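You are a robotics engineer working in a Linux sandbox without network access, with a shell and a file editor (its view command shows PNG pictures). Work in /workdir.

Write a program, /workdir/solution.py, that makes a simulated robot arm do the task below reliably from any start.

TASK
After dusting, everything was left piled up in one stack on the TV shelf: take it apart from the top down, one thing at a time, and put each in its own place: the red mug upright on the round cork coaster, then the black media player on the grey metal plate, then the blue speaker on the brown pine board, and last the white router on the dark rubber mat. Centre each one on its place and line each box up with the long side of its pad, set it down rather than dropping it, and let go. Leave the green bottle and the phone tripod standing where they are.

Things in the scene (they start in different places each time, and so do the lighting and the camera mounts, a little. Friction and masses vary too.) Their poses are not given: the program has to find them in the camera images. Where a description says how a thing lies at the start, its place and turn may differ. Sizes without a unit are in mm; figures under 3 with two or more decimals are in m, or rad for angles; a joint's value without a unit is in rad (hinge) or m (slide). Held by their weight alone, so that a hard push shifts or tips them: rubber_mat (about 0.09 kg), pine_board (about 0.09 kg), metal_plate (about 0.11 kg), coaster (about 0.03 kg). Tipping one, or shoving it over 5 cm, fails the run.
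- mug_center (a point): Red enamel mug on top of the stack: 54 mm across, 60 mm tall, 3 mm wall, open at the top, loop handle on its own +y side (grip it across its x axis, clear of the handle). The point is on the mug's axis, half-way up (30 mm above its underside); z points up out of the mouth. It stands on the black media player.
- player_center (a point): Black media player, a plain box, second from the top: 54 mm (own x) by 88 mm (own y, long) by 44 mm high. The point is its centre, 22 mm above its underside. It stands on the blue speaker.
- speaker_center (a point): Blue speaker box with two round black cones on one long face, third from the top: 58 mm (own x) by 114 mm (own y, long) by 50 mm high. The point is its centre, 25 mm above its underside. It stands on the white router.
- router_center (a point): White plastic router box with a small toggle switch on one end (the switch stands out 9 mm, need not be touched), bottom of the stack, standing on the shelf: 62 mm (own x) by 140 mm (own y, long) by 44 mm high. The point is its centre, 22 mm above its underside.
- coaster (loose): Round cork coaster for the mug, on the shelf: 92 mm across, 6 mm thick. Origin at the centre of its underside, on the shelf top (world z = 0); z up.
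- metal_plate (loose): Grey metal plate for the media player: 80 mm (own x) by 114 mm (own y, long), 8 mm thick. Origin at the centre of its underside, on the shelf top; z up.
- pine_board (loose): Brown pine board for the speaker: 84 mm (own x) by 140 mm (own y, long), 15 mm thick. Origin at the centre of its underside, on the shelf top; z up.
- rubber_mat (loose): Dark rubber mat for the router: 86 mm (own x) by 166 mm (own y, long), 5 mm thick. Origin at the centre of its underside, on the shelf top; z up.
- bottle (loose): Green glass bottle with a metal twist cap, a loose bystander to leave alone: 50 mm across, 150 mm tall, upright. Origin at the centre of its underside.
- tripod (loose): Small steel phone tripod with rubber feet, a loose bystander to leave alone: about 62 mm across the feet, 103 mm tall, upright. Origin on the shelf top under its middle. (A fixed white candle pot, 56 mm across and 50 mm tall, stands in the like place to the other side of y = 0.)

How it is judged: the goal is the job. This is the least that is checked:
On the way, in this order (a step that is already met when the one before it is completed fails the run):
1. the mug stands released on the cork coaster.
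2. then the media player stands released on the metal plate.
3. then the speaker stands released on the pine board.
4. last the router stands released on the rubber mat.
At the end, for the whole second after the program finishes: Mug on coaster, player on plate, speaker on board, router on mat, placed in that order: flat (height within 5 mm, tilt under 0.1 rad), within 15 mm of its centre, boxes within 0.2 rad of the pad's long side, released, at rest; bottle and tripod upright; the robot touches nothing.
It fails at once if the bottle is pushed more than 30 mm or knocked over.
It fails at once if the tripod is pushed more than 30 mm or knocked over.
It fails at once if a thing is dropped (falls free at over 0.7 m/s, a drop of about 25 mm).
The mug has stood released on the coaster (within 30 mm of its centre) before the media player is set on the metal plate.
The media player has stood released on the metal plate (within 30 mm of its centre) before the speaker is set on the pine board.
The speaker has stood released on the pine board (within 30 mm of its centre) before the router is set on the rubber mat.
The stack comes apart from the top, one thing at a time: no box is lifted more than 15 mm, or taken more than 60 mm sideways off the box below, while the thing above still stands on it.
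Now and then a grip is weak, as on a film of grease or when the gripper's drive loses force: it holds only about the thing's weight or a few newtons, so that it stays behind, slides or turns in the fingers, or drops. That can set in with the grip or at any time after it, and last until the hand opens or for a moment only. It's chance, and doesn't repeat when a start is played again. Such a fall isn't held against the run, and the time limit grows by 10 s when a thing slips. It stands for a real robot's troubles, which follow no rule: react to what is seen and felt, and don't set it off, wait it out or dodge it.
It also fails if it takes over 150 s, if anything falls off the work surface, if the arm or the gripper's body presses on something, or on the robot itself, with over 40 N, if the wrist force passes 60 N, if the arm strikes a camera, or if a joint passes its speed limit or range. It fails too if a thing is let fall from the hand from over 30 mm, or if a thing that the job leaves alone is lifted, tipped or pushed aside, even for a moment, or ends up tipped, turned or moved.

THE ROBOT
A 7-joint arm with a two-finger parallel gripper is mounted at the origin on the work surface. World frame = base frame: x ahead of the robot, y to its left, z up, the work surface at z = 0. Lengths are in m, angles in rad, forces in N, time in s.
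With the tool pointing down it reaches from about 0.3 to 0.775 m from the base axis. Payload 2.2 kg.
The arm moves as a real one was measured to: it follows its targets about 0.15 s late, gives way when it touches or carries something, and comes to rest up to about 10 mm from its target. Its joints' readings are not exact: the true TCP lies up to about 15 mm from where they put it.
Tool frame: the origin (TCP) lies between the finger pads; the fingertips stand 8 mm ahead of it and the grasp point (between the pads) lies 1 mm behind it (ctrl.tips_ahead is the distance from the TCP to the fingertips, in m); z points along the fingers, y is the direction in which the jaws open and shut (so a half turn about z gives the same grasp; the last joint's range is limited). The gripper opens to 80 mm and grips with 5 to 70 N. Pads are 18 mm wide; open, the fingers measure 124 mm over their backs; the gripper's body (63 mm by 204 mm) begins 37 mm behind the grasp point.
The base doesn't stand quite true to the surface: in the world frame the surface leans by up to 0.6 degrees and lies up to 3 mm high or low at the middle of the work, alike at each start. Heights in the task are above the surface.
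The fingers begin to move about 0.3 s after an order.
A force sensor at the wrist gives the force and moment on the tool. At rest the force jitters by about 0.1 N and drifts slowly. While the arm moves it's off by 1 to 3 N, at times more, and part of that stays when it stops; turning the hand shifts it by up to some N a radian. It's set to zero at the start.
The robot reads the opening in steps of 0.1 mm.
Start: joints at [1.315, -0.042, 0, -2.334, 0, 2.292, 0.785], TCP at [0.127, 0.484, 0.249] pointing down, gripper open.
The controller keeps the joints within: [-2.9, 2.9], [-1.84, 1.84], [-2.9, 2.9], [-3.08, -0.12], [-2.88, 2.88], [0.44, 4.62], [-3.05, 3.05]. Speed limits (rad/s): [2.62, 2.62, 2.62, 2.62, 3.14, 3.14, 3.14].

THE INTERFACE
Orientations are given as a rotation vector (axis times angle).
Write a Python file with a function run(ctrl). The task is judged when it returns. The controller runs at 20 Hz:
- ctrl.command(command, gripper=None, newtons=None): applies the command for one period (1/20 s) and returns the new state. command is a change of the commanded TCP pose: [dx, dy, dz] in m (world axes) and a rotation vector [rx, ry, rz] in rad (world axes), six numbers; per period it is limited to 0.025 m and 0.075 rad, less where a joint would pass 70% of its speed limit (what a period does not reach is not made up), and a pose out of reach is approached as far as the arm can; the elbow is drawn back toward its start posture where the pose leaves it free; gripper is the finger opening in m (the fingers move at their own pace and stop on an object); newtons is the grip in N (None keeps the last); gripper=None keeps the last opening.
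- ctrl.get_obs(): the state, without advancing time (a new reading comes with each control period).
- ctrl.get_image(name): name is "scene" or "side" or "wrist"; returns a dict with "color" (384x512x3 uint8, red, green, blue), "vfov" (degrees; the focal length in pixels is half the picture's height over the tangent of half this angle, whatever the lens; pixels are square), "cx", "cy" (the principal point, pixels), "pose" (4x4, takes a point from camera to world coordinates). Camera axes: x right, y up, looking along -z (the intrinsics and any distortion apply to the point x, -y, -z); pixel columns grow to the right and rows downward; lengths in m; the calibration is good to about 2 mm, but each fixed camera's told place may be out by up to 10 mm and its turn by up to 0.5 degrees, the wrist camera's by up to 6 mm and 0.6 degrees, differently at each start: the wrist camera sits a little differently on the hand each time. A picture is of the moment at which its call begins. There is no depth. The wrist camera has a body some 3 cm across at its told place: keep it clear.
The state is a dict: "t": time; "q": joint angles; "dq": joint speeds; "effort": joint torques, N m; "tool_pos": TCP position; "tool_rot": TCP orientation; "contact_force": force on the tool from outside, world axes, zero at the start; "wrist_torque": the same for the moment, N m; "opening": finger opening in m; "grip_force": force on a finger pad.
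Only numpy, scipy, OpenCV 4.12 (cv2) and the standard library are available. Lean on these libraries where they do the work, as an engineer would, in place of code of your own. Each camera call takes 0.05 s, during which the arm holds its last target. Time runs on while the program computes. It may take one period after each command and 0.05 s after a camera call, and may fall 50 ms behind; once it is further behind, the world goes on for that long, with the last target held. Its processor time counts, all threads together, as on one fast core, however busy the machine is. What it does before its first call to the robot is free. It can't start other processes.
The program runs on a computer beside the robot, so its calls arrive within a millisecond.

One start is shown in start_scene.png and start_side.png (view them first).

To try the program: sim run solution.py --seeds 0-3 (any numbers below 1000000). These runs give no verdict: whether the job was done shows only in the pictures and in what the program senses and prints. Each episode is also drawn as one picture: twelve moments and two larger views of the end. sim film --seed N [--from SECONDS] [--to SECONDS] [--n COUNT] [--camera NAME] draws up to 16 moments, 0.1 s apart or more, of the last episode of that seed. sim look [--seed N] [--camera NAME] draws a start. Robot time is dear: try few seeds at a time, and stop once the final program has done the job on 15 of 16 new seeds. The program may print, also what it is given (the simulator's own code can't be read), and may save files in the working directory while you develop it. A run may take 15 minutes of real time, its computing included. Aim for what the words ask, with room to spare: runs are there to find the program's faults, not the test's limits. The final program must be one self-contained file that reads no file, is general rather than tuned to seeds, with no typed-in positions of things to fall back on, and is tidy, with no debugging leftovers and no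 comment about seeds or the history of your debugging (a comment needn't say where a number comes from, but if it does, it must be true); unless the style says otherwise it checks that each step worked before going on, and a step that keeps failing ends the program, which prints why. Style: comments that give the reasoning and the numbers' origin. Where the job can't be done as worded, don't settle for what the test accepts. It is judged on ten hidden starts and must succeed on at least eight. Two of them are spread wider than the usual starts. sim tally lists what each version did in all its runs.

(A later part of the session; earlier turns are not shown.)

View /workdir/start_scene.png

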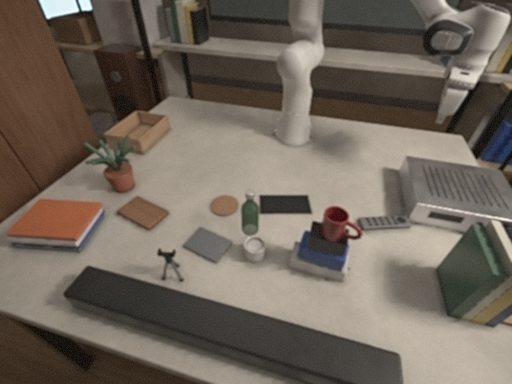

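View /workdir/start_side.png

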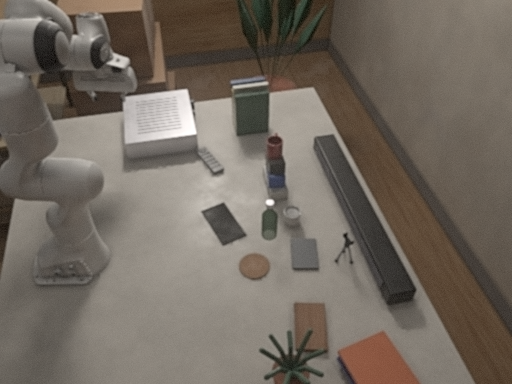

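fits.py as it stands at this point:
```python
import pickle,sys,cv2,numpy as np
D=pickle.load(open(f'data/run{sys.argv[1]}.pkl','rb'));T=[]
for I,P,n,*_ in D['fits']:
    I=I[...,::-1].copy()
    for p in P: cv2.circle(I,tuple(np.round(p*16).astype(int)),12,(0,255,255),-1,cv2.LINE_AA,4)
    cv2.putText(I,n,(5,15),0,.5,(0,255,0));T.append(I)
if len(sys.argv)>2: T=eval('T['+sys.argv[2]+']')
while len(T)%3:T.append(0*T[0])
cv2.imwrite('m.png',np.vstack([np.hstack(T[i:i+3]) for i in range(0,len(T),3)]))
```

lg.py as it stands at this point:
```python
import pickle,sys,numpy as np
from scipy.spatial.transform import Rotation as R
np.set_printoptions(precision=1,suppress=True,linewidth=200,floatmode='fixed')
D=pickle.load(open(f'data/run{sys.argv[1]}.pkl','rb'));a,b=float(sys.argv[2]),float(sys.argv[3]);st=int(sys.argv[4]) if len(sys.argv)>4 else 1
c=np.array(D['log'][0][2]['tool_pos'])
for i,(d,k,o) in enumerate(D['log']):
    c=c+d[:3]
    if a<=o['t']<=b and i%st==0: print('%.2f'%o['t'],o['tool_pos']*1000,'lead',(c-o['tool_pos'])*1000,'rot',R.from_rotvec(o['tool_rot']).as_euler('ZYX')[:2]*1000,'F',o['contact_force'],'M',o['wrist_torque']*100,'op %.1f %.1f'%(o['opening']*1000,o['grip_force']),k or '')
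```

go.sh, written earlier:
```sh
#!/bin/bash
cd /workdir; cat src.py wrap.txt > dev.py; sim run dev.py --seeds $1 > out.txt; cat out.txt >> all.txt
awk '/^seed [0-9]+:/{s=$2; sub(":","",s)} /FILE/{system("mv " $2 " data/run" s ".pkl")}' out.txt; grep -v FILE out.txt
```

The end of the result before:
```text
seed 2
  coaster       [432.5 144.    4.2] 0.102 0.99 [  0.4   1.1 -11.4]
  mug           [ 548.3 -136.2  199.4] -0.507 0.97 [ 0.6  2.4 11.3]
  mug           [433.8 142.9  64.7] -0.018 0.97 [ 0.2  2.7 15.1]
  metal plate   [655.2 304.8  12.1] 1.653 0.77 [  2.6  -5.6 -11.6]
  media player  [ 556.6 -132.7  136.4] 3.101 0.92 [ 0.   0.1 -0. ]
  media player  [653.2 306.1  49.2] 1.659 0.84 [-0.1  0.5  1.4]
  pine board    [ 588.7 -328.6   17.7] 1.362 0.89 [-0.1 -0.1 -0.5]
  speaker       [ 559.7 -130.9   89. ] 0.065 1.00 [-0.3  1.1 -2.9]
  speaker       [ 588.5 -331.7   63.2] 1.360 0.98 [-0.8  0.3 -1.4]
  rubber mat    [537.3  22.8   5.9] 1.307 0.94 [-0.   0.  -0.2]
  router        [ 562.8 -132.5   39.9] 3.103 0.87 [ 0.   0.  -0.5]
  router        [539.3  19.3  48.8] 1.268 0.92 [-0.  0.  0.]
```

```bash
cd /workdir; ./go.sh 3-6
```

```text
seed 3: ran (139.77 s, 1.32 s of it while the program computed)
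  peaks (forces smoothed over 0.04 s; joint_speed as a share of its limit): {'wrist_N': 11.72, 'joint_speed': 0.46}
  printed:
       6.9 s  mug [ 0.528 -0.387  0.198] 0.93
       6.9 s  rubber mat [0.552 0.051 0.005] 1.00
       6.9 s  pine board [0.612 0.357 0.015] 0.85
       6.9 s  coaster [ 0.471 -0.147  0.006] 0.97
       6.9 s  metal plate [0.705 0.033 0.008] 0.94
       6.9 s  [-0.     0.    -0.003] [[ 0.426 -0.042  0.025  0.15 ]
     [ 0.629 -0.18   0.031  0.103]
     [ 0.66   0.153  0.028  0.05 ]] 330
      11.1 s  coaster [ 0.475 -0.146  0.005] -0.06 0.95 moved [ 4.326  0.778 -1.158]
      13.6 s  mug [ 0.531 -0.386  0.199] -0.04 0.97 moved [2.555 0.882 0.585]
      13.6 s  hold (array([ 0.531, -0.386,  0.175,  0.971,  0.   ]), array([ 0.475, -0.146,  0.041, -1.571,  0.   ]), array([[-0.017,  0.043,  0.027, -0.036]])) rooms [11.498 21.09 ]
      18.4 s  grip 0.0541 39.9 F [-0.019  0.2    0.639] err [-0.993  0.358  1.35 ]
      19.4 s  lifted F [ 0.09  -0.266 -1.152]
      19.4 s  route z [0.311 0.311 0.29  0.26  0.229 0.198 0.167 0.18  0.211]
      26.4 s  touch at [ 0.087  0.072 -1.541] F [-1.748  1.27   5.843]
      29.2 s  mug [ 0.477 -0.152  0.068] -0.13 0.92 moved [ 1.614 -5.329  3.098]
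      29.2 s  off [ 1.614 -5.329  3.098] askew 0.000
      29.2 s  the mug is on the coaster, 5.6 mm and 0.000 rad off
      33.8 s  metal plate [0.71  0.041 0.009] 1.84 0.86 moved [4.513 8.209 1.259]
      36.1 s  media player [ 0.525 -0.387  0.138] 0.22 0.97 moved [-3.331 -0.224 -0.023]
      36.1 s  hold (array([ 0.525, -0.387,  0.114,  0.224,  0.   ]), array([ 0.71 ,  0.041,  0.029, -1.305,  0.   ]), array([[ 0.   ,  0.044,  0.027, -0.02 ]])) rooms [ 0.    63.267]
      41.1 s  grip 0.0539 39.8 F [0.142 0.065 0.014] err [-0.698 -0.218  0.135]
      42.2 s  lifted F [ 0.12   0.009 -2.871]
      42.2 s  route z [0.295 0.253 0.192 0.148 0.148 0.148 0.116 0.069 0.055]
      48.3 s  touch at [-0.526 -0.1    1.679] F [-0.711  0.04   4.007]
      51.1 s  media player [0.714 0.035 0.054] 1.84 0.95 moved [ 4.124 -6.119  1.142]
      51.1 s  off [ 4.124 -6.119  1.142] askew 0.001
      51.1 s  hold (array([ 0.714,  0.035,  0.03 , -1.304,  0.   ]), array([ 0.71 ,  0.041,  0.029, -1.305,  0.   ]), array([[ 0.   ,  0.044,  0.027, -0.02 ]])) rooms [70.328 63.267]
      55.4 s  grip 0.0539 39.8 F [-0.36  -0.009 -0.089] err [-0.057  0.062  1.512]
      56.5 s  lifted F [-0.012 -0.049 -3.071]
      56.5 s  route z [0.056 0.055 0.055 0.055 0.055 0.055 0.055 0.055 0.055]
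      59.4 s  touch at [-0.501  0.47  -0.369] F [-1.987 -0.069  7.082]
      62.1 s  media player [0.71  0.039 0.068] 1.84 0.71 moved [ 0.556 -1.937 14.419]
      62.1 s  off [ 0.556 -1.937 14.419] askew 0.004
      62.1 s  the media player is on the metal plate, 2.0 mm and 0.004 rad off
      66.2 s  pine board [0.613 0.356 0.016] 1.58 0.78 moved [ 1.094 -0.689  1.481]
      70.2 s  speaker [ 0.527 -0.385  0.084] 0.18 0.98 moved [-0.514  1.619 -9.81 ]
      70.2 s  hold (array([ 0.504, -0.39 ,  0.06 ,  0.18 ,  0.   ]), array([0.613, 0.332, 0.042, 1.584, 0.   ]), array([[ 0.024,  0.057,  0.029, -0.026]])) rooms [0.    7.491]
      76.6 s  grip 0.0578 39.9 F [ 0.492 -0.009  0.125] err [-0.732  0.253 -2.421]
      77.7 s  lifted F [ 0.47  -0.868 -6.656]
      77.7 s  route z [0.301 0.232 0.154 0.154 0.103 0.062 0.099 0.191 0.301]
      89.2 s  touch at [ 0.011  0.093 -7.214] F [-1.7    0.369  4.118]
      92.2 s  speaker [0.614 0.358 0.062] 1.59 0.97 moved [ 1.307  1.413 -4.754]
      92.2 s  off [ 1.307  1.413 -4.754] askew 0.006
      92.2 s  the speaker is on the pine board, 1.9 mm and 0.006 rad off
      94.0 s  rubber mat [0.544 0.051 0.006] 1.38 0.97 moved [-8.277  0.098  1.423]
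      97.2 s  router [ 0.526 -0.385  0.036] 0.15 0.94 moved [-1.808  1.9   -8.312]
      97.2 s  hold (array([ 0.526, -0.385,  0.012,  0.155,  0.   ]), array([0.544, 0.051, 0.026, 1.375, 0.   ]), array([[ 0.   ,  0.07 ,  0.031, -0.02 ]])) rooms [ 0.    22.605]
     101.6 s  the hand met something on the way down to the router
     104.9 s  router [ 0.527 -0.385  0.036] 0.16 0.95 moved [ 0.625 -0.141  0.363]
     104.9 s  off [ -16.906 -436.339  -14.372] askew 1.218
     104.9 s  hold (array([ 0.527, -0.385,  0.012,  0.157,  0.   ]), array([0.544, 0.051, 0.026, 1.375, 0.   ]), array([[ 0.   ,  0.07 ,  0.031, -0.02 ]])) rooms [ 0.    22.605]
     110.0 s  the hand met something on the way down to the router
     113.2 s  router [ 0.527 -0.385  0.038] 0.16 0.94 moved [ 0.2   -0.07   1.812]
     113.2 s  off [ -16.707 -436.409  -12.56 ] askew 1.218
     113.2 s  hold (array([ 0.527, -0.385,  0.014,  0.157,  0.   ]), array([0.544, 0.051, 0.026, 1.375, 0.   ]), array([[ 0.   ,  0.07 ,  0.031, -0.02 ]])) rooms [ 0.    22.605]
     118.3 s  the hand met something on the way down to the router
     121.6 s  router [ 0.527 -0.385  0.037] 0.16 0.96 moved [-0.25  -0.017 -0.914]
     121.6 s  off [ -16.957 -436.426  -13.473] askew 1.218
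     121.6 s  hold (array([ 0.527, -0.385,  0.013,  0.157,  0.   ]), array([0.544, 0.051, 0.026, 1.375, 0.   ]), array([[ 0.   ,  0.07 ,  0.031, -0.02 ]])) rooms [ 0.    22.605]
     126.7 s  the hand met something on the way down to the router
     129.9 s  router [ 0.527 -0.385  0.038] 0.16 0.95 moved [0.167 0.033 0.856]
     129.9 s  off [ -16.79  -436.393  -12.617] askew 1.220
     129.9 s  hold (array([ 0.527, -0.385,  0.014,  0.156,  0.   ]), array([0.544, 0.051, 0.026, 1.375, 0.   ]), array([[ 0.   ,  0.07 ,  0.031, -0.02 ]])) rooms [ 0.    22.605]
     135.0 s  the hand met something on the way down to the router
     138.3 s  router [ 0.527 -0.385  0.037] 0.16 0.95 moved [-0.003 -0.017 -0.927]
     138.3 s  off [ -16.793 -436.41   -13.544] askew 1.217
     138.3 s  giving up: the router is still not on the rubber mat after five tries
seed 4: ran (78.98 s, 1.32 s of it while the program computed)
  peaks (forces smoothed over 0.04 s; joint_speed as a share of its limit): {'wrist_N': 6.29, 'joint_speed': 0.52}
  printed:
       6.9 s  mug [ 0.405 -0.216  0.198] 0.66
       6.9 s  rubber mat [0.663 0.003 0.005] 1.00
       6.9 s  pine board [ 0.558 -0.291  0.015] 0.94
       6.9 s  coaster [0.621 0.285 0.006] 0.93
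       6.9 s  metal plate [0.456 0.102 0.008] 0.98
       6.9 s  [-0.    -0.003  0.004] [[ 0.423 -0.033  0.025  0.15 ]
     [ 0.666 -0.141  0.031  0.103]
     [ 0.708  0.168  0.028  0.05 ]] 312
      11.1 s  coaster [0.619 0.288 0.009] 0.08 0.88 moved [-1.811  3.299  3.434]
      13.5 s  mug [ 0.408 -0.214  0.194] -0.01 0.96 moved [ 3.211  1.854 -4.405]
      13.5 s  hold (array([ 0.408, -0.214,  0.17 ,  0.843,  0.   ]), array([0.619, 0.288, 0.045, 1.571, 0.   ]), array([[-0.017,  0.043,  0.027, -0.036]])) rooms [23.595 51.701]
      17.8 s  grip 0.0523 39.8 F [-0.039  0.058 -0.662] err [-1.27   0.821 -0.658]
      18.9 s  lifted F [-0.082  0.027 -1.479]
      18.9 s  route z [0.199 0.199 0.176 0.137 0.113 0.071 0.071 0.071 0.071]
      25.0 s  touch at [ 0.794  0.249 -3.091] F [-0.867 -0.474  4.107]
      27.8 s  mug [0.62  0.291 0.069] -0.02 0.95 moved [ 0.472  2.737 -0.781]
      27.8 s  off [ 0.472  2.737 -0.781] askew 0.000
      27.8 s  the mug is on the coaster, 2.8 mm and 0.000 rad off
      29.2 s  metal plate [0.459 0.117 0.005] 1.50 0.94 moved [ 2.859 14.693 -3.018]
      31.1 s  media player [ 0.414 -0.207  0.139] 1.06 0.94 moved [8.852 8.589 1.129]
      31.1 s  hold (array([ 0.414, -0.207,  0.121,  1.058,  0.   ]), array([0.459, 0.117, 0.031, 1.503, 0.   ]), array([[ 0.   ,  0.044,  0.027, -0.026]])) rooms [19.129 94.777]
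      34.7 s  grip 0.0539 39.8 F [-0.53   0.263  0.382] err [-0.497  0.815 -0.315]
      35.8 s  lifted F [ 0.012  0.124 -2.407]
      35.8 s  route z [0.147 0.145 0.145 0.137 0.137 0.137 0.137 0.078 0.061]
      40.8 s  touch at [0.602 0.614 4.368] F [-0.959 -0.068  4.953]
      44.1 s  media player [0.459 0.117 0.051] 1.50 0.92 moved [ 0.228 -0.145  2.425]
      44.1 s  off [ 0.228 -0.145  2.425] askew 0.002
      44.1 s  the media player is on the metal plate, 0.3 mm and 0.002 rad off
      47.1 s  pine board [ 0.562 -0.287  0.017] 1.57 0.95 moved [4.257 3.915 2.183]
      48.9 s  speaker [ 0.417 -0.209  0.086] 1.07 0.97 moved [12.268  7.408 -7.981]
      48.9 s  hold (array([ 0.417, -0.209,  0.068,  1.065,  0.   ]), array([ 0.562, -0.287,  0.049,  1.569,  0.   ]), array([[ 0.   ,  0.057,  0.029, -0.032]])) rooms [16.019 27.064]
      52.8 s  grip 0.0579 39.8 F [-0.797  0.127  1.757] err [-0.305  0.443  0.862]
      53.9 s  lifted F [-0.287 -0.24  -4.83 ]
      53.9 s  route z [0.101 0.101 0.101 0.101 0.101 0.101 0.101 0.101 0.08 ]
      57.8 s  touch at [-0.447 -0.668 -6.72 ] F [-0.284  0.636  3.669]
      60.9 s  speaker [ 0.559 -0.288  0.062] 1.57 0.98 moved [-2.926 -0.845 -5.283]
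      60.9 s  off [-2.926 -0.845 -5.283] askew 0.004
      60.9 s  the speaker is on the pine board, 3.0 mm and 0.004 rad off
      62.7 s  rubber mat [0.66  0.007 0.009] 1.39 1.00 moved [-2.937  3.882  3.787]
      64.5 s  router [ 0.416 -0.208  0.04 ] 1.06 0.78 moved [11.101  8.241 -3.622]
      64.5 s  hold (array([ 0.404, -0.229,  0.016,  1.06 ,  0.   ]), array([ 0.656, -0.017,  0.029,  1.389,  0.   ]), array([[ 0.024,  0.07 ,  0.031, -0.02 ]])) rooms [17.467 57.65 ]
      68.7 s  grip 0.0619 39.8 F [-0.593  0.1    0.382] err [-0.066  0.326 -0.065]
      69.8 s  lifted F [-0.135 -0.5   -3.299]
      69.8 s  route z [0.057 0.095 0.095 0.137 0.168 0.169 0.137 0.108 0.057]
      74.8 s  touch at [ 0.261 -0.085 -2.497] F [-2.891 -0.131  4.209]
      77.5 s  router [0.66  0.007 0.051] 1.38 0.96 moved [ 0.184  0.597 -1.805]
      77.5 s  off [ 0.184  0.597 -1.805] askew 0.008
      77.5 s  the router is on the rubber mat, 0.6 mm and 0.008 rad off
      77.5 s  done
seed 5: ran (73.69 s, 1.44 s of it while the program computed)
  peaks (forces smoothed over 0.04 s; joint_speed as a share of its limit): {'wrist_N': 4.73, 'joint_speed': 0.63}
  printed:
       6.9 s  mug [0.654 0.264 0.198] 0.96
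       6.9 s  rubber mat [ 0.522 -0.204  0.005] 1.00
       6.9 s  pine board [0.489 0.06  0.015] 0.94
       6.9 s  coaster [ 0.624 -0.309  0.006] 0.95
       6.9 s  metal plate [ 0.684 -0.084  0.008] 0.96
       6.9 s  [-0.001 -0.005  0.001] [[ 0.39  -0.045  0.025  0.15 ]
     [ 0.634  0.148  0.031  0.103]
     [ 0.759 -0.24   0.028  0.05 ]] 304
      11.2 s  coaster [ 0.623 -0.311  0.022] 0.68 0.98 moved [-1.182 -1.86  16.246]
      14.0 s  mug [0.646 0.266 0.209] -0.90 0.94 moved [-7.77   2.069 10.913]
      14.0 s  hold (array([0.646, 0.266, 0.185, 2.678, 0.   ]), array([ 0.623, -0.311,  0.058,  1.571,  0.   ]), array([[-0.017,  0.043,  0.027, -0.036]])) rooms [38.913 51.99 ]
      19.3 s  grip 0.0524 39.9 F [-0.575 -0.006  1.421] err [-0.091  0.046 -1.133]
      20.4 s  lifted F [-0.266  0.021 -1.477]
      20.4 s  route z [0.211 0.199 0.164 0.092 0.078 0.078 0.078 0.078 0.078]
      26.5 s  touch at [-0.111  0.093 -3.537] F [-1.163  0.687  3.539]
      29.8 s  mug [ 0.62  -0.313  0.069] -0.13 0.91 moved [ -2.419  -1.706 -13.458]
      29.8 s  off [ -2.419  -1.706 -13.458] askew 0.000
      29.8 s  the mug is on the coaster, 3.0 mm and 0.000 rad off
      31.2 s  metal plate [ 0.685 -0.08   0.018] 1.78 0.98 moved [ 0.568  3.803 10.401]
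      34.1 s  media player [0.656 0.264 0.139] 2.77 0.92 moved [1.682 0.03  1.367]
      34.1 s  hold (array([0.656, 0.264, 0.121, 2.769, 0.   ]), array([ 0.685, -0.08 ,  0.044,  1.779,  0.   ]), array([[ 0.   ,  0.044,  0.027, -0.026]])) rooms [ 19.367 102.51 ]
      38.4 s  grip 0.0538 40.0 F [-0.175 -0.4    0.595] err [ 0.315 -0.289  0.058]
      39.5 s  lifted F [ 0.28  -0.279 -1.9  ]
      39.5 s  route z [0.147 0.154 0.154 0.121 0.09  0.09  0.068 0.068 0.068]
      45.2 s  touch at [ 0.612  0.022 -7.933] F [-1.266 -0.053  5.436]
      48.5 s  media player [ 0.684 -0.082  0.054] 1.77 0.92 moved [-0.555 -1.999 -8.798]
      48.5 s  off [-0.555 -1.999 -8.798] askew 0.006
      48.5 s  the media player is on the metal plate, 2.1 mm and 0.006 rad off
      50.0 s  pine board [0.49  0.073 0.014] 1.42 0.94 moved [ 1.027 12.536 -1.17 ]
      52.9 s  speaker [0.654 0.264 0.09 ] 2.88 0.99 moved [ 0.055  0.14  -4.163]
      52.9 s  hold (array([0.654, 0.264, 0.077, 2.883, 0.   ]), array([0.49 , 0.073, 0.051, 1.417, 0.   ]), array([[ 0.   ,  0.057,  0.029, -0.037]])) rooms [11.837 39.902]
      57.4 s  grip 0.0578 40.0 F [-0.88  -0.452  1.194] err [-0.108 -0.428  0.36 ]
      58.5 s  lifted F [-0.044 -0.062 -3.721]
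      58.5 s  route z [0.136 0.165 0.165 0.153 0.121 0.09  0.09  0.09  0.079]
      63.5 s  touch at [ 0.122 -0.143 -5.177] F [-0.763 -0.123  3.686]
      66.6 s  speaker [0.491 0.073 0.06 ] 1.43 0.97 moved [ 1.263  0.407 -3.535]
      66.6 s  off [ 1.263  0.407 -3.535] askew 0.008
      66.6 s  the speaker is on the pine board, 1.3 mm and 0.008 rad off
      69.2 s  rubber mat [ 0.518 -0.197  0.007] 1.30 0.99 moved [-4.483  7.497  1.753]
      72.2 s  router [0.657 0.27  0.043] 2.81 0.85 moved [ 3.26   6.461 -0.527]
      72.2 s  hold (array([ 0.635,  0.278,  0.019, -0.335,  0.   ]), array([ 0.524, -0.173,  0.027, -1.84 ,  0.   ]), array([[ 0.024,  0.07 ,  0.031, -0.02 ]])) rooms [-7.158 54.48 ]
      72.2 s  giving up: no room for the hand to move the router
seed 6: ran (83.68 s, 1.27 s of it while the program computed)
  peaks (forces smoothed over 0.04 s; joint_speed as a share of its limit): {'wrist_N': 4.76, 'joint_speed': 0.63}
  printed:
       6.9 s  mug [0.516 0.204 0.198] 0.95
       6.9 s  rubber mat [ 0.441 -0.156  0.005] 1.00
       6.9 s  pine board [0.693 0.063 0.015] 0.93
       6.9 s  coaster [0.375 0.255 0.006] 1.00
       6.9 s  metal plate [ 0.645 -0.27   0.008] 0.98
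       6.9 s  [-0.002  0.001 -0.005] [[ 0.447 -0.015  0.025  0.15 ]
     [ 0.634 -0.108  0.031  0.103]
     [ 0.699  0.21   0.028  0.05 ]] 303
      10.9 s  coaster [0.368 0.26  0.003] 0.02 0.98 moved [-6.9    5.289 -2.871]
      12.2 s  mug [0.512 0.203 0.197] -0.03 0.87 moved [-4.379 -0.782 -1.402]
      12.2 s  hold (array([0.512, 0.203, 0.173, 3.731, 0.   ]), array([0.368, 0.26 , 0.039, 2.094, 0.   ]), array([[ 0.017,  0.043,  0.027, -0.036]])) rooms [26.598 18.697]
      17.2 s  grip 0.0540 39.9 F [-0.197  0.137  1.08 ] err [-1.199 -0.456 -0.065]
      18.3 s  lifted F [ 0.157 -0.148 -1.433]
      18.3 s  route z [0.199 0.199 0.199 0.199 0.199 0.199 0.199 0.18  0.16 ]
      23.5 s  touch at [ 0.177  0.022 -0.648] F [-2.344 -2.09   8.783]
      26.3 s  mug [0.37  0.254 0.062] 0.01 0.94 moved [ 1.833 -6.055 -0.721]
      26.3 s  off [ 1.833 -6.055 -0.721] askew 0.000
      26.3 s  the mug is on the coaster, 6.3 mm and 0.000 rad off
      29.8 s  metal plate [ 0.652 -0.267  0.022] 1.75 0.81 moved [ 6.666  3.412 13.676]
      32.1 s  media player [0.51  0.204 0.135] 0.47 0.95 moved [-6.019 -0.133 -2.529]
      32.1 s  hold (array([0.51 , 0.204, 0.122, 0.466, 0.   ]), array([ 0.652, -0.267,  0.053,  1.746,  0.   ]), array([[ 0.   ,  0.044,  0.027, -0.031]])) rooms [20.471 30.11 ]
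      36.3 s  grip 0.0538 39.9 F [-0.449 -0.022  1.054] err [-1.237 -0.206 -1.362]
      37.4 s  lifted F [ 0.203 -0.29  -2.753]
      37.4 s  route z [0.15  0.15  0.15  0.183 0.183 0.161 0.098 0.073 0.073]
      43.6 s  touch at [ 0.747 -0.508 -9.125] F [-0.093  0.292  2.588]
      46.8 s  media player [ 0.65  -0.272  0.051] 1.75 0.91 moved [ -2.052  -4.962 -14.577]
      46.8 s  off [ -2.052  -4.962 -14.577] askew 0.004
      46.8 s  the media player is on the metal plate, 5.4 mm and 0.004 rad off
      48.6 s  pine board [0.694 0.07  0.018] 1.79 0.93 moved [1.091 6.901 2.886]
      50.7 s  speaker [0.512 0.21  0.088] 0.49 0.93 moved [-4.316  6.137 -5.638]
      50.7 s  hold (array([0.512, 0.21 , 0.07 , 0.488, 0.   ]), array([0.694, 0.07 , 0.05 , 1.79 , 0.   ]), array([[ 0.   ,  0.057,  0.029, -0.032]])) rooms [18.362 60.725]
      54.9 s  grip 0.0578 39.9 F [-0.091 -0.187  0.163] err [-0.305 -0.115 -0.94 ]
      56.0 s  lifted F [-0.117  0.145 -3.246]
      56.0 s  route z [0.101 0.101 0.101 0.101 0.107 0.107 0.107 0.088 0.074]
      60.2 s  touch at [ 0.882 -0.06  -1.843] F [-0.82   0.565  4.147]
      62.9 s  speaker [0.694 0.067 0.063] 1.78 0.98 moved [ 0.104 -3.235 -4.433]
      62.9 s  off [ 0.104 -3.235 -4.433] askew 0.005
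      62.9 s  the speaker is on the pine board, 3.2 mm and 0.005 rad off
      64.7 s  rubber mat [ 0.438 -0.152  0.005] 1.48 1.00 moved [-2.923  3.645 -0.163]
      66.9 s  router [0.512 0.213 0.036] 0.48 0.76 moved [-4.392  8.84  -7.662]
      66.9 s  hold (array([0.512, 0.213, 0.012, 0.479, 0.   ]), array([ 0.438, -0.152,  0.025, -1.66 ,  0.   ]), array([[ 0.   ,  0.07 ,  0.031, -0.02 ]])) rooms [47.669 62.567]
      71.4 s  grip 0.0618 40.0 F [ 2.803 -0.041 -3.207] err [-0.761  0.698 -1.048]
      72.5 s  lifted F [ 2.699  0.75  -6.828]
      72.5 s  route z [0.062 0.087 0.137 0.166 0.195 0.195 0.195 0.195 0.146]
      79.6 s  touch at [ 0.239  0.05  -6.489] F [-2.05   0.115  3.857]
      82.2 s  router [ 0.439 -0.152  0.046] 1.48 0.78 moved [ 1.292  0.004 -2.705]
      82.2 s  off [ 1.292  0.004 -2.705] askew 0.006
      82.2 s  the router is on the rubber mat, 1.3 mm and 0.006 rad off
      82.2 s  done
seed 3 drawn, picture: /workdir/pics/film_13_3.png
seed 4 drawn, picture: /workdir/pics/film_13_4.png
seed 5 drawn, picture: /workdir/pics/film_13_5.png
seed 6 drawn, picture: /workdir/pics/film_13_6.png
4 run
```

```bash
cd /workdir; sim film --seed 3 --from 99.5 --to 102 --n 4 --camera side;  sim film --seed 3 --from 99.5 --to 102 --n 4 --camera scene; python3 fits.py 3 '1:14'; cp m.png m2.png; python3 fits.py 5; python3 lg.py 3 100.5 102
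```

View /workdir/m2.png

View /workdir/m.png

```text
picture: /workdir/pics/part_0_3.png
picture: /workdir/pics/part_1_3.png
100.50 [ 526.0 -385.0  122.2] lead [  2.7  -5.3 -13.0] rot [155.5  -0.2] F [-0.3 -0.8  1.1] M [-2.3  1.5  0.1] op 80.0 0.0 
100.55 [ 525.9 -385.1  118.2] lead [  2.8  -5.3 -13.0] rot [155.6  -0.0] F [ 0.1 -0.4 -0.0] M [-2.7  0.7 -0.3] op 80.0 0.0 
100.60 [ 525.8 -385.1  114.3] lead [  3.0  -5.4 -12.9] rot [155.7   0.2] F [0.0 0.0 0.1] M [-2.0  1.1  0.4] op 80.0 0.0 
100.65 [ 525.7 -385.1  110.3] lead [  3.3  -5.5 -12.7] rot [155.8   0.3] F [ 0.2  0.1 -0.8] M [-1.9  0.5  1.0] op 80.0 0.0 
100.70 [ 525.6 -385.2  106.3] lead [  3.6  -5.7 -12.5] rot [155.8   0.3] F [-0.1  0.2 -0.1] M [-1.2  0.2 -0.3] op 80.0 0.0 
100.75 [ 525.6 -385.2  102.5] lead [  4.1  -6.0 -12.2] rot [155.9   0.1] F [-0.5 -0.1  0.3] M [-1.0  0.4  0.3] op 80.0 0.0 
100.80 [ 525.6 -385.2   98.7] lead [  4.5  -6.3 -12.0] rot [156.0  -0.2] F [-0.3  1.2  0.3] M [-2.3  0.9 -0.7] op 80.0 0.0 
100.85 [ 525.6 -385.2   95.0] lead [  5.1  -6.7 -11.7] rot [156.1  -0.8] F [-0.0  0.5 -0.4] M [-0.4  0.1 -0.9] op 80.0 0.0 
100.90 [ 525.6 -385.2   91.4] lead [  5.7  -7.1 -11.4] rot [156.2  -1.5] F [ 0.9  0.8 -0.2] M [-2.0  1.6 -0.3] op 80.0 0.0 
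100.95 [ 525.7 -385.3   88.0] lead [  6.1  -7.3 -11.5] rot [156.2  -2.4] F [-0.0  0.3  0.3] M [-2.2  1.1 -0.1] op 80.0 0.0 
101.00 [ 525.8 -385.4   84.6] lead [  6.1  -7.2 -12.2] rot [156.3  -3.5] F [-0.6 -0.5  0.8] M [-2.3  1.2  1.0] op 80.0 0.0 
101.05 [ 525.9 -385.4   81.3] lead [  6.0  -7.2 -12.9] rot [156.4  -4.4] F [-0.6 -0.3  1.3] M [-1.0  1.4  0.8] op 80.0 0.0 
101.10 [ 526.0 -385.4   78.0] lead [  5.9  -7.1 -13.6] rot [156.5  -4.8] F [-0.2 -0.1  0.4] M [-0.5 -0.6  0.3] op 80.0 0.0 
101.15 [ 526.0 -385.4   74.5] lead [  6.0  -7.2 -14.0] rot [156.5  -4.8] F [ 0.6  0.3 -0.6] M [-0.3  1.3 -0.9] op 80.0 0.0 
101.20 [ 525.9 -385.3   70.7] lead [  6.0  -7.2 -14.3] rot [156.6  -4.5] F [ 0.4 -0.1  0.7] M [-0.6 -0.5 -0.1] op 80.0 0.0 
101.25 [ 525.9 -385.2   66.8] lead [  6.1  -7.3 -14.4] rot [156.7  -4.0] F [-1.0  0.4  0.5] M [-1.8  1.7 -0.5] op 80.0 0.0 
101.30 [ 525.8 -385.1   62.7] lead [  6.2  -7.3 -14.3] rot [156.8  -3.4] F [0.1 0.4 0.5] M [0.2 0.7 0.2] op 80.0 0.0 
101.35 [ 525.8 -385.1   58.7] lead [  6.3  -7.4 -14.2] rot [156.9  -2.9] F [-0.1  0.2 -0.5] M [-1.6  1.2  0.3] op 80.0 0.0 
101.40 [ 525.8 -385.1   54.6] lead [  6.3  -7.4 -14.2] rot [157.0  -2.3] F [-0.5 -0.5 -0.5] M [-1.6  1.2 -0.5] op 80.0 0.0 
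101.45 [ 525.8 -385.1   50.5] lead [  6.3  -7.4 -14.1] rot [157.0  -1.7] F [ 0.5  0.0 -0.9] M [-0.4  0.7 -0.7] op 80.0 0.0 
101.50 [ 525.8 -385.1   46.6] lead [  6.3  -7.4 -14.1] rot [157.0  -1.3] F [ 0.6 -0.1 -0.3] M [-0.8  0.7 -0.4] op 80.0 0.0 
101.55 [ 526.9 -386.1   44.6] lead [  5.3  -6.4 -16.1] rot [157.4  -4.1] F [-1.8  3.0 10.1] M [-60.2  45.0 -23.5] op 80.0 0.0 
101.60 [ 527.8 -386.8   44.2] lead [-1.7 -1.5  3.4] rot [158.3  -5.8] F [-2.5  2.7  9.9] M [-50.1  41.6 -22.6] op 80.0 0.0 
101.65 [ 528.2 -387.2   44.3] lead [-2.1 -1.1  3.3] rot [158.8  -6.6] F [-1.2  1.1  4.4] M [-17.1  23.9 -11.1] op 80.0 0.0 {'gripper': 0.08, 'newtons': 40}
101.70 [ 528.4 -387.4   44.5] lead [-2.3 -1.0  3.1] rot [158.8  -6.7] F [0.2 0.1 0.4] M [-2.6  0.6  0.3] op 80.0 0.0 
101.75 [ 528.3 -387.3   44.6] lead [-2.2 -1.0  3.1] rot [158.8  -6.4] F [0.2 0.1 0.5] M [-4.3  1.2  1.3] op 80.0 0.0 
101.80 [ 528.3 -387.3   44.6] lead [-2.2 -1.0  3.1] rot [158.8  -6.2] F [ 0.1 -0.1  0.4] M [-4.5  1.0 -0.3] op 80.0 0.0 
101.85 [ 528.3 -387.3   44.6] lead [-2.2 -1.0  3.1] rot [158.8  -6.2] F [0.3 0.0 0.6] M [-6.2  0.8 -1.0] op 80.0 0.0 
101.90 [ 528.3 -387.3   44.6] lead [-2.2 -1.0  3.1] rot [158.8  -6.2] F [0.3 0.0 0.6] M [-6.3  2.8  1.1] op 80.0 0.0 
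101.95 [ 528.3 -387.3   44.6] lead [-2.2 -1.0  3.1] rot [158.9  -6.2] F [ 0.2 -0.0  0.7] M [-7.2  2.3  0.2] op 80.0 0.0 
102.00 [ 528.3 -387.3   44.6] lead [-2.2 -1.1  3.1] rot [159.0  -6.1] F [-0.1  0.2  0.7] M [-5.7  3.7 -1.4] op 80.0 0.0
```

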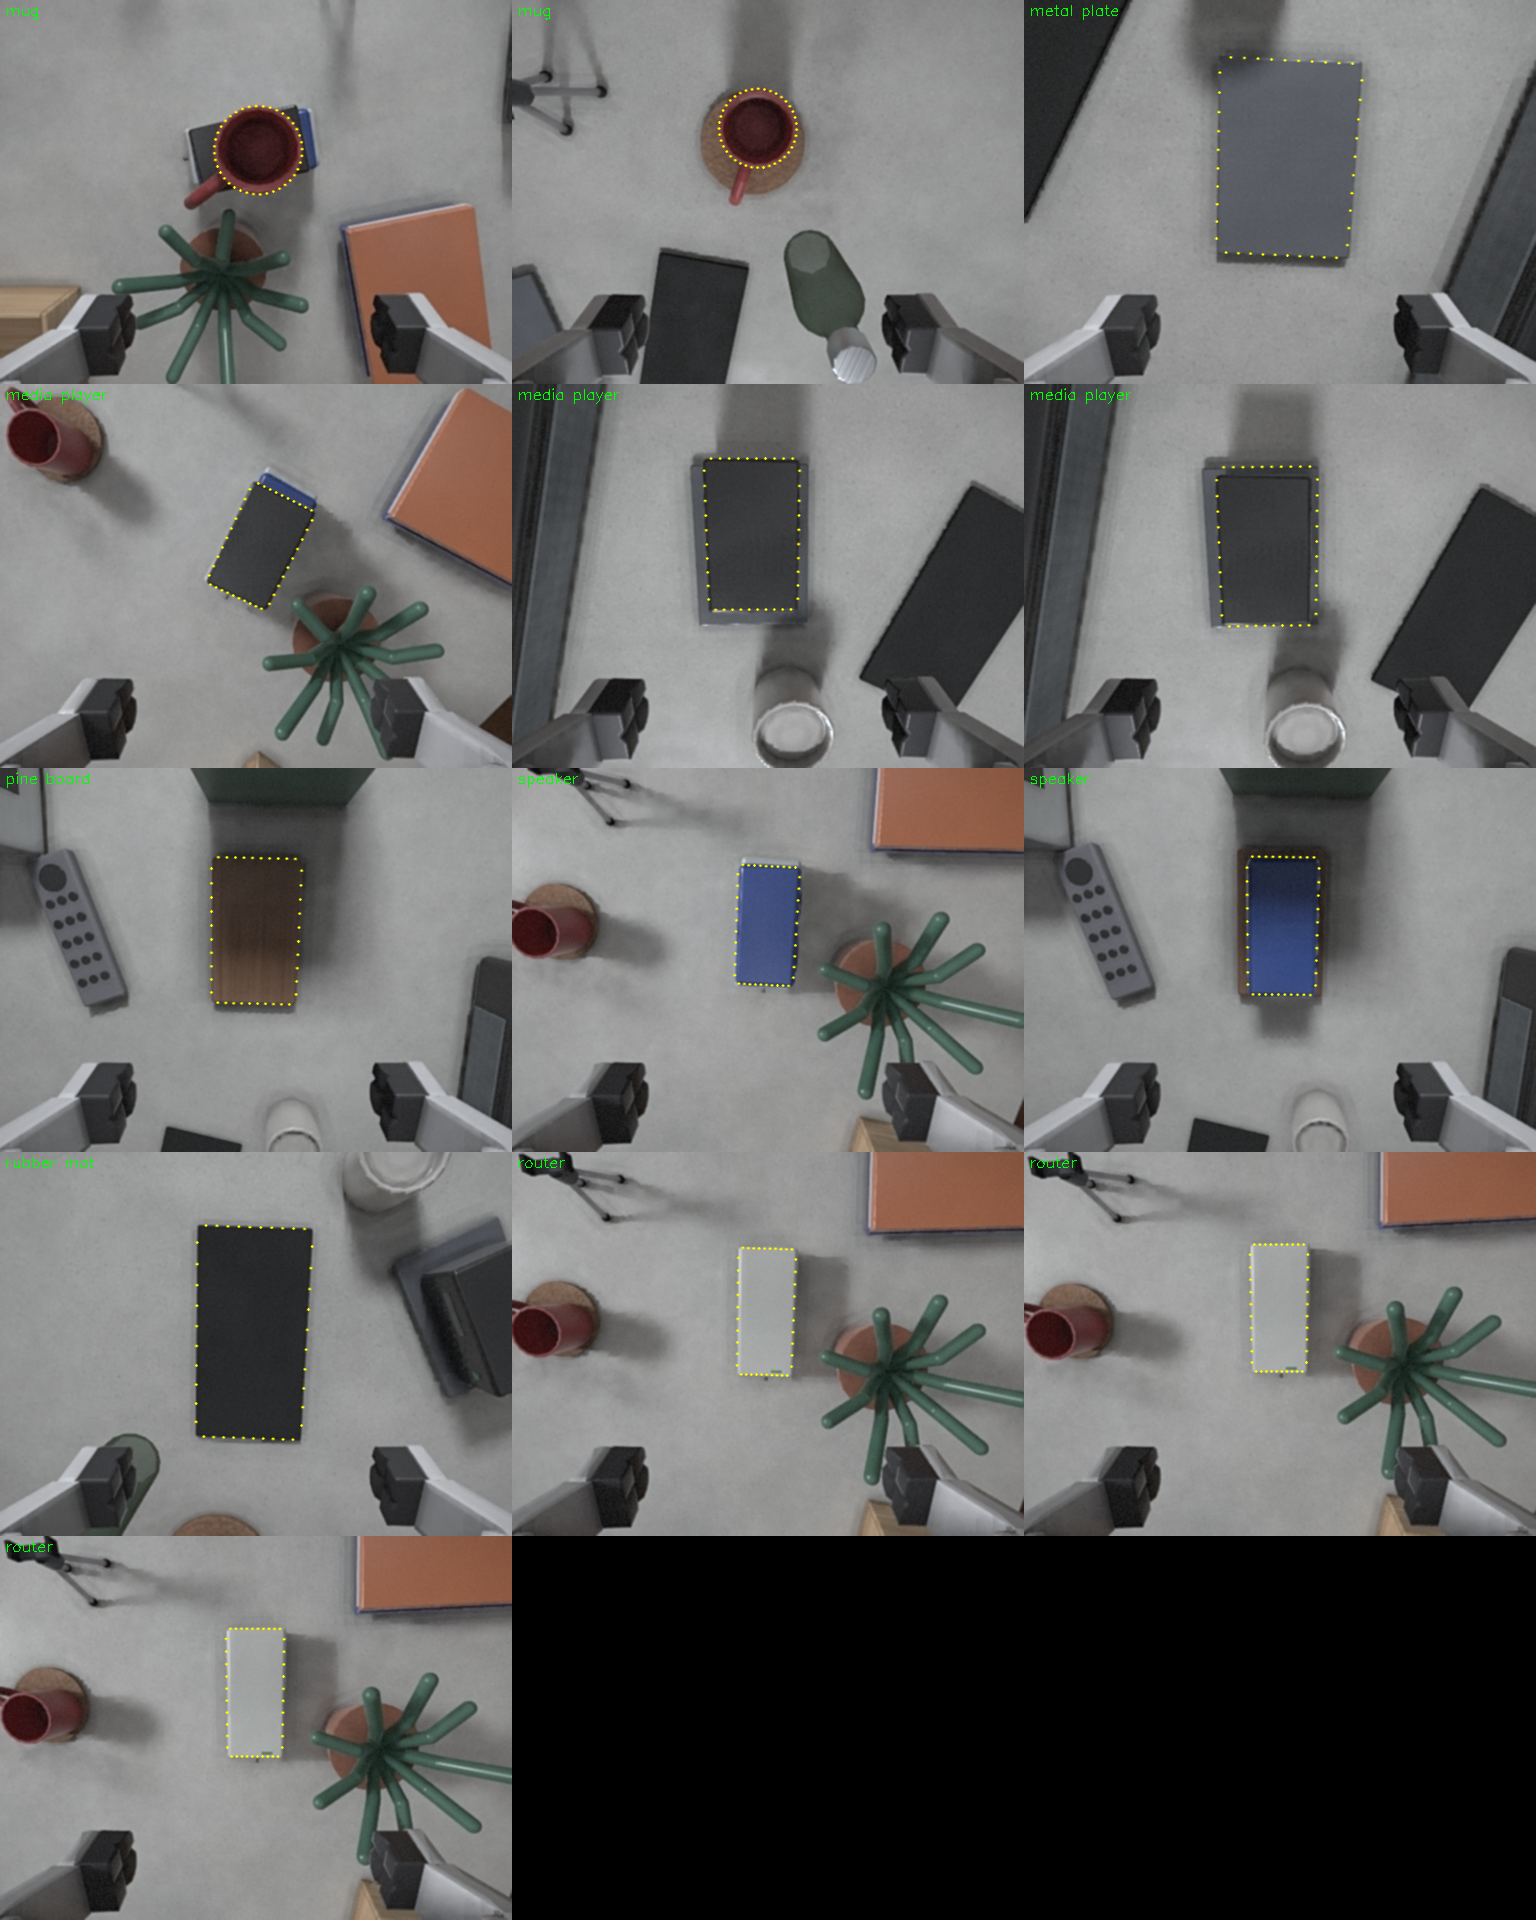

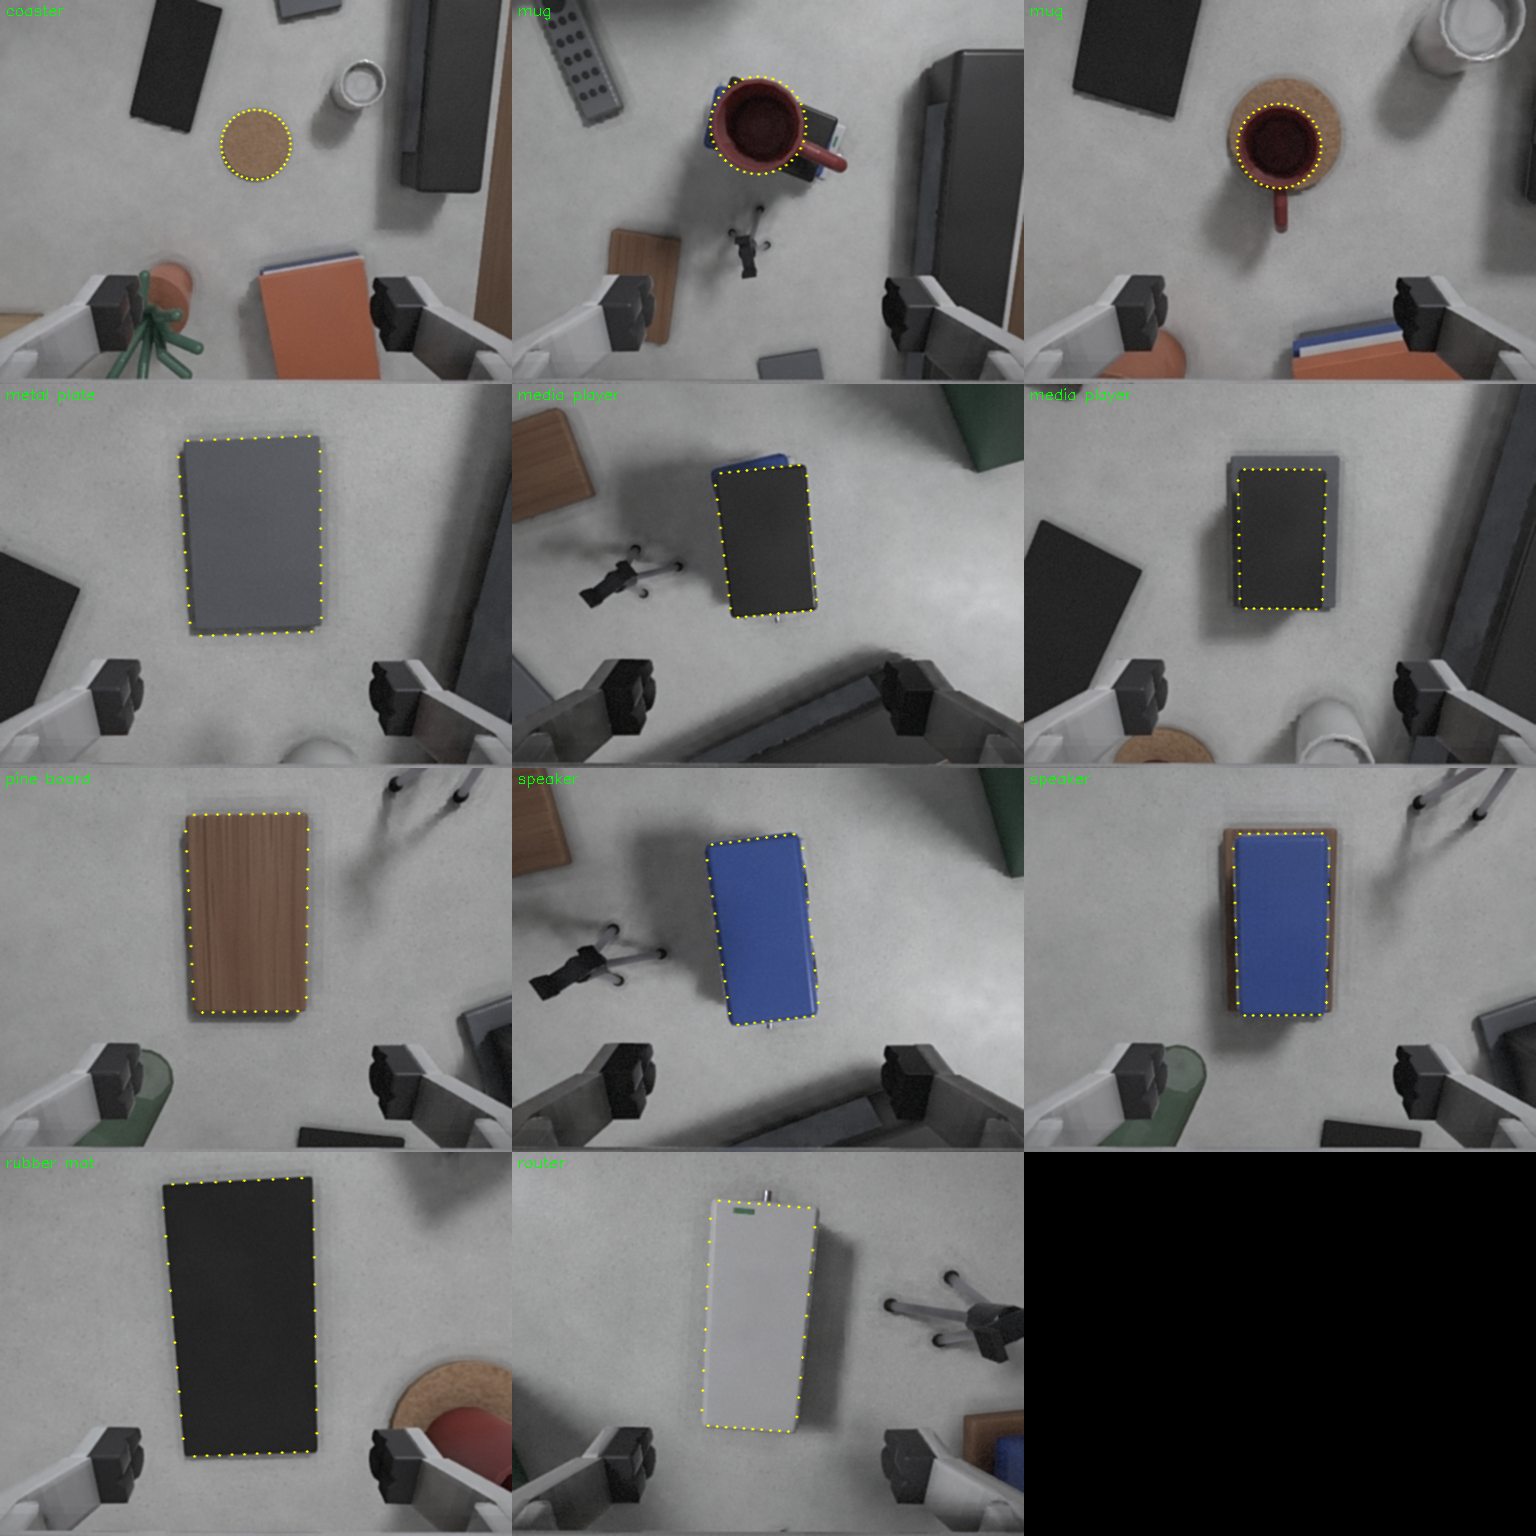

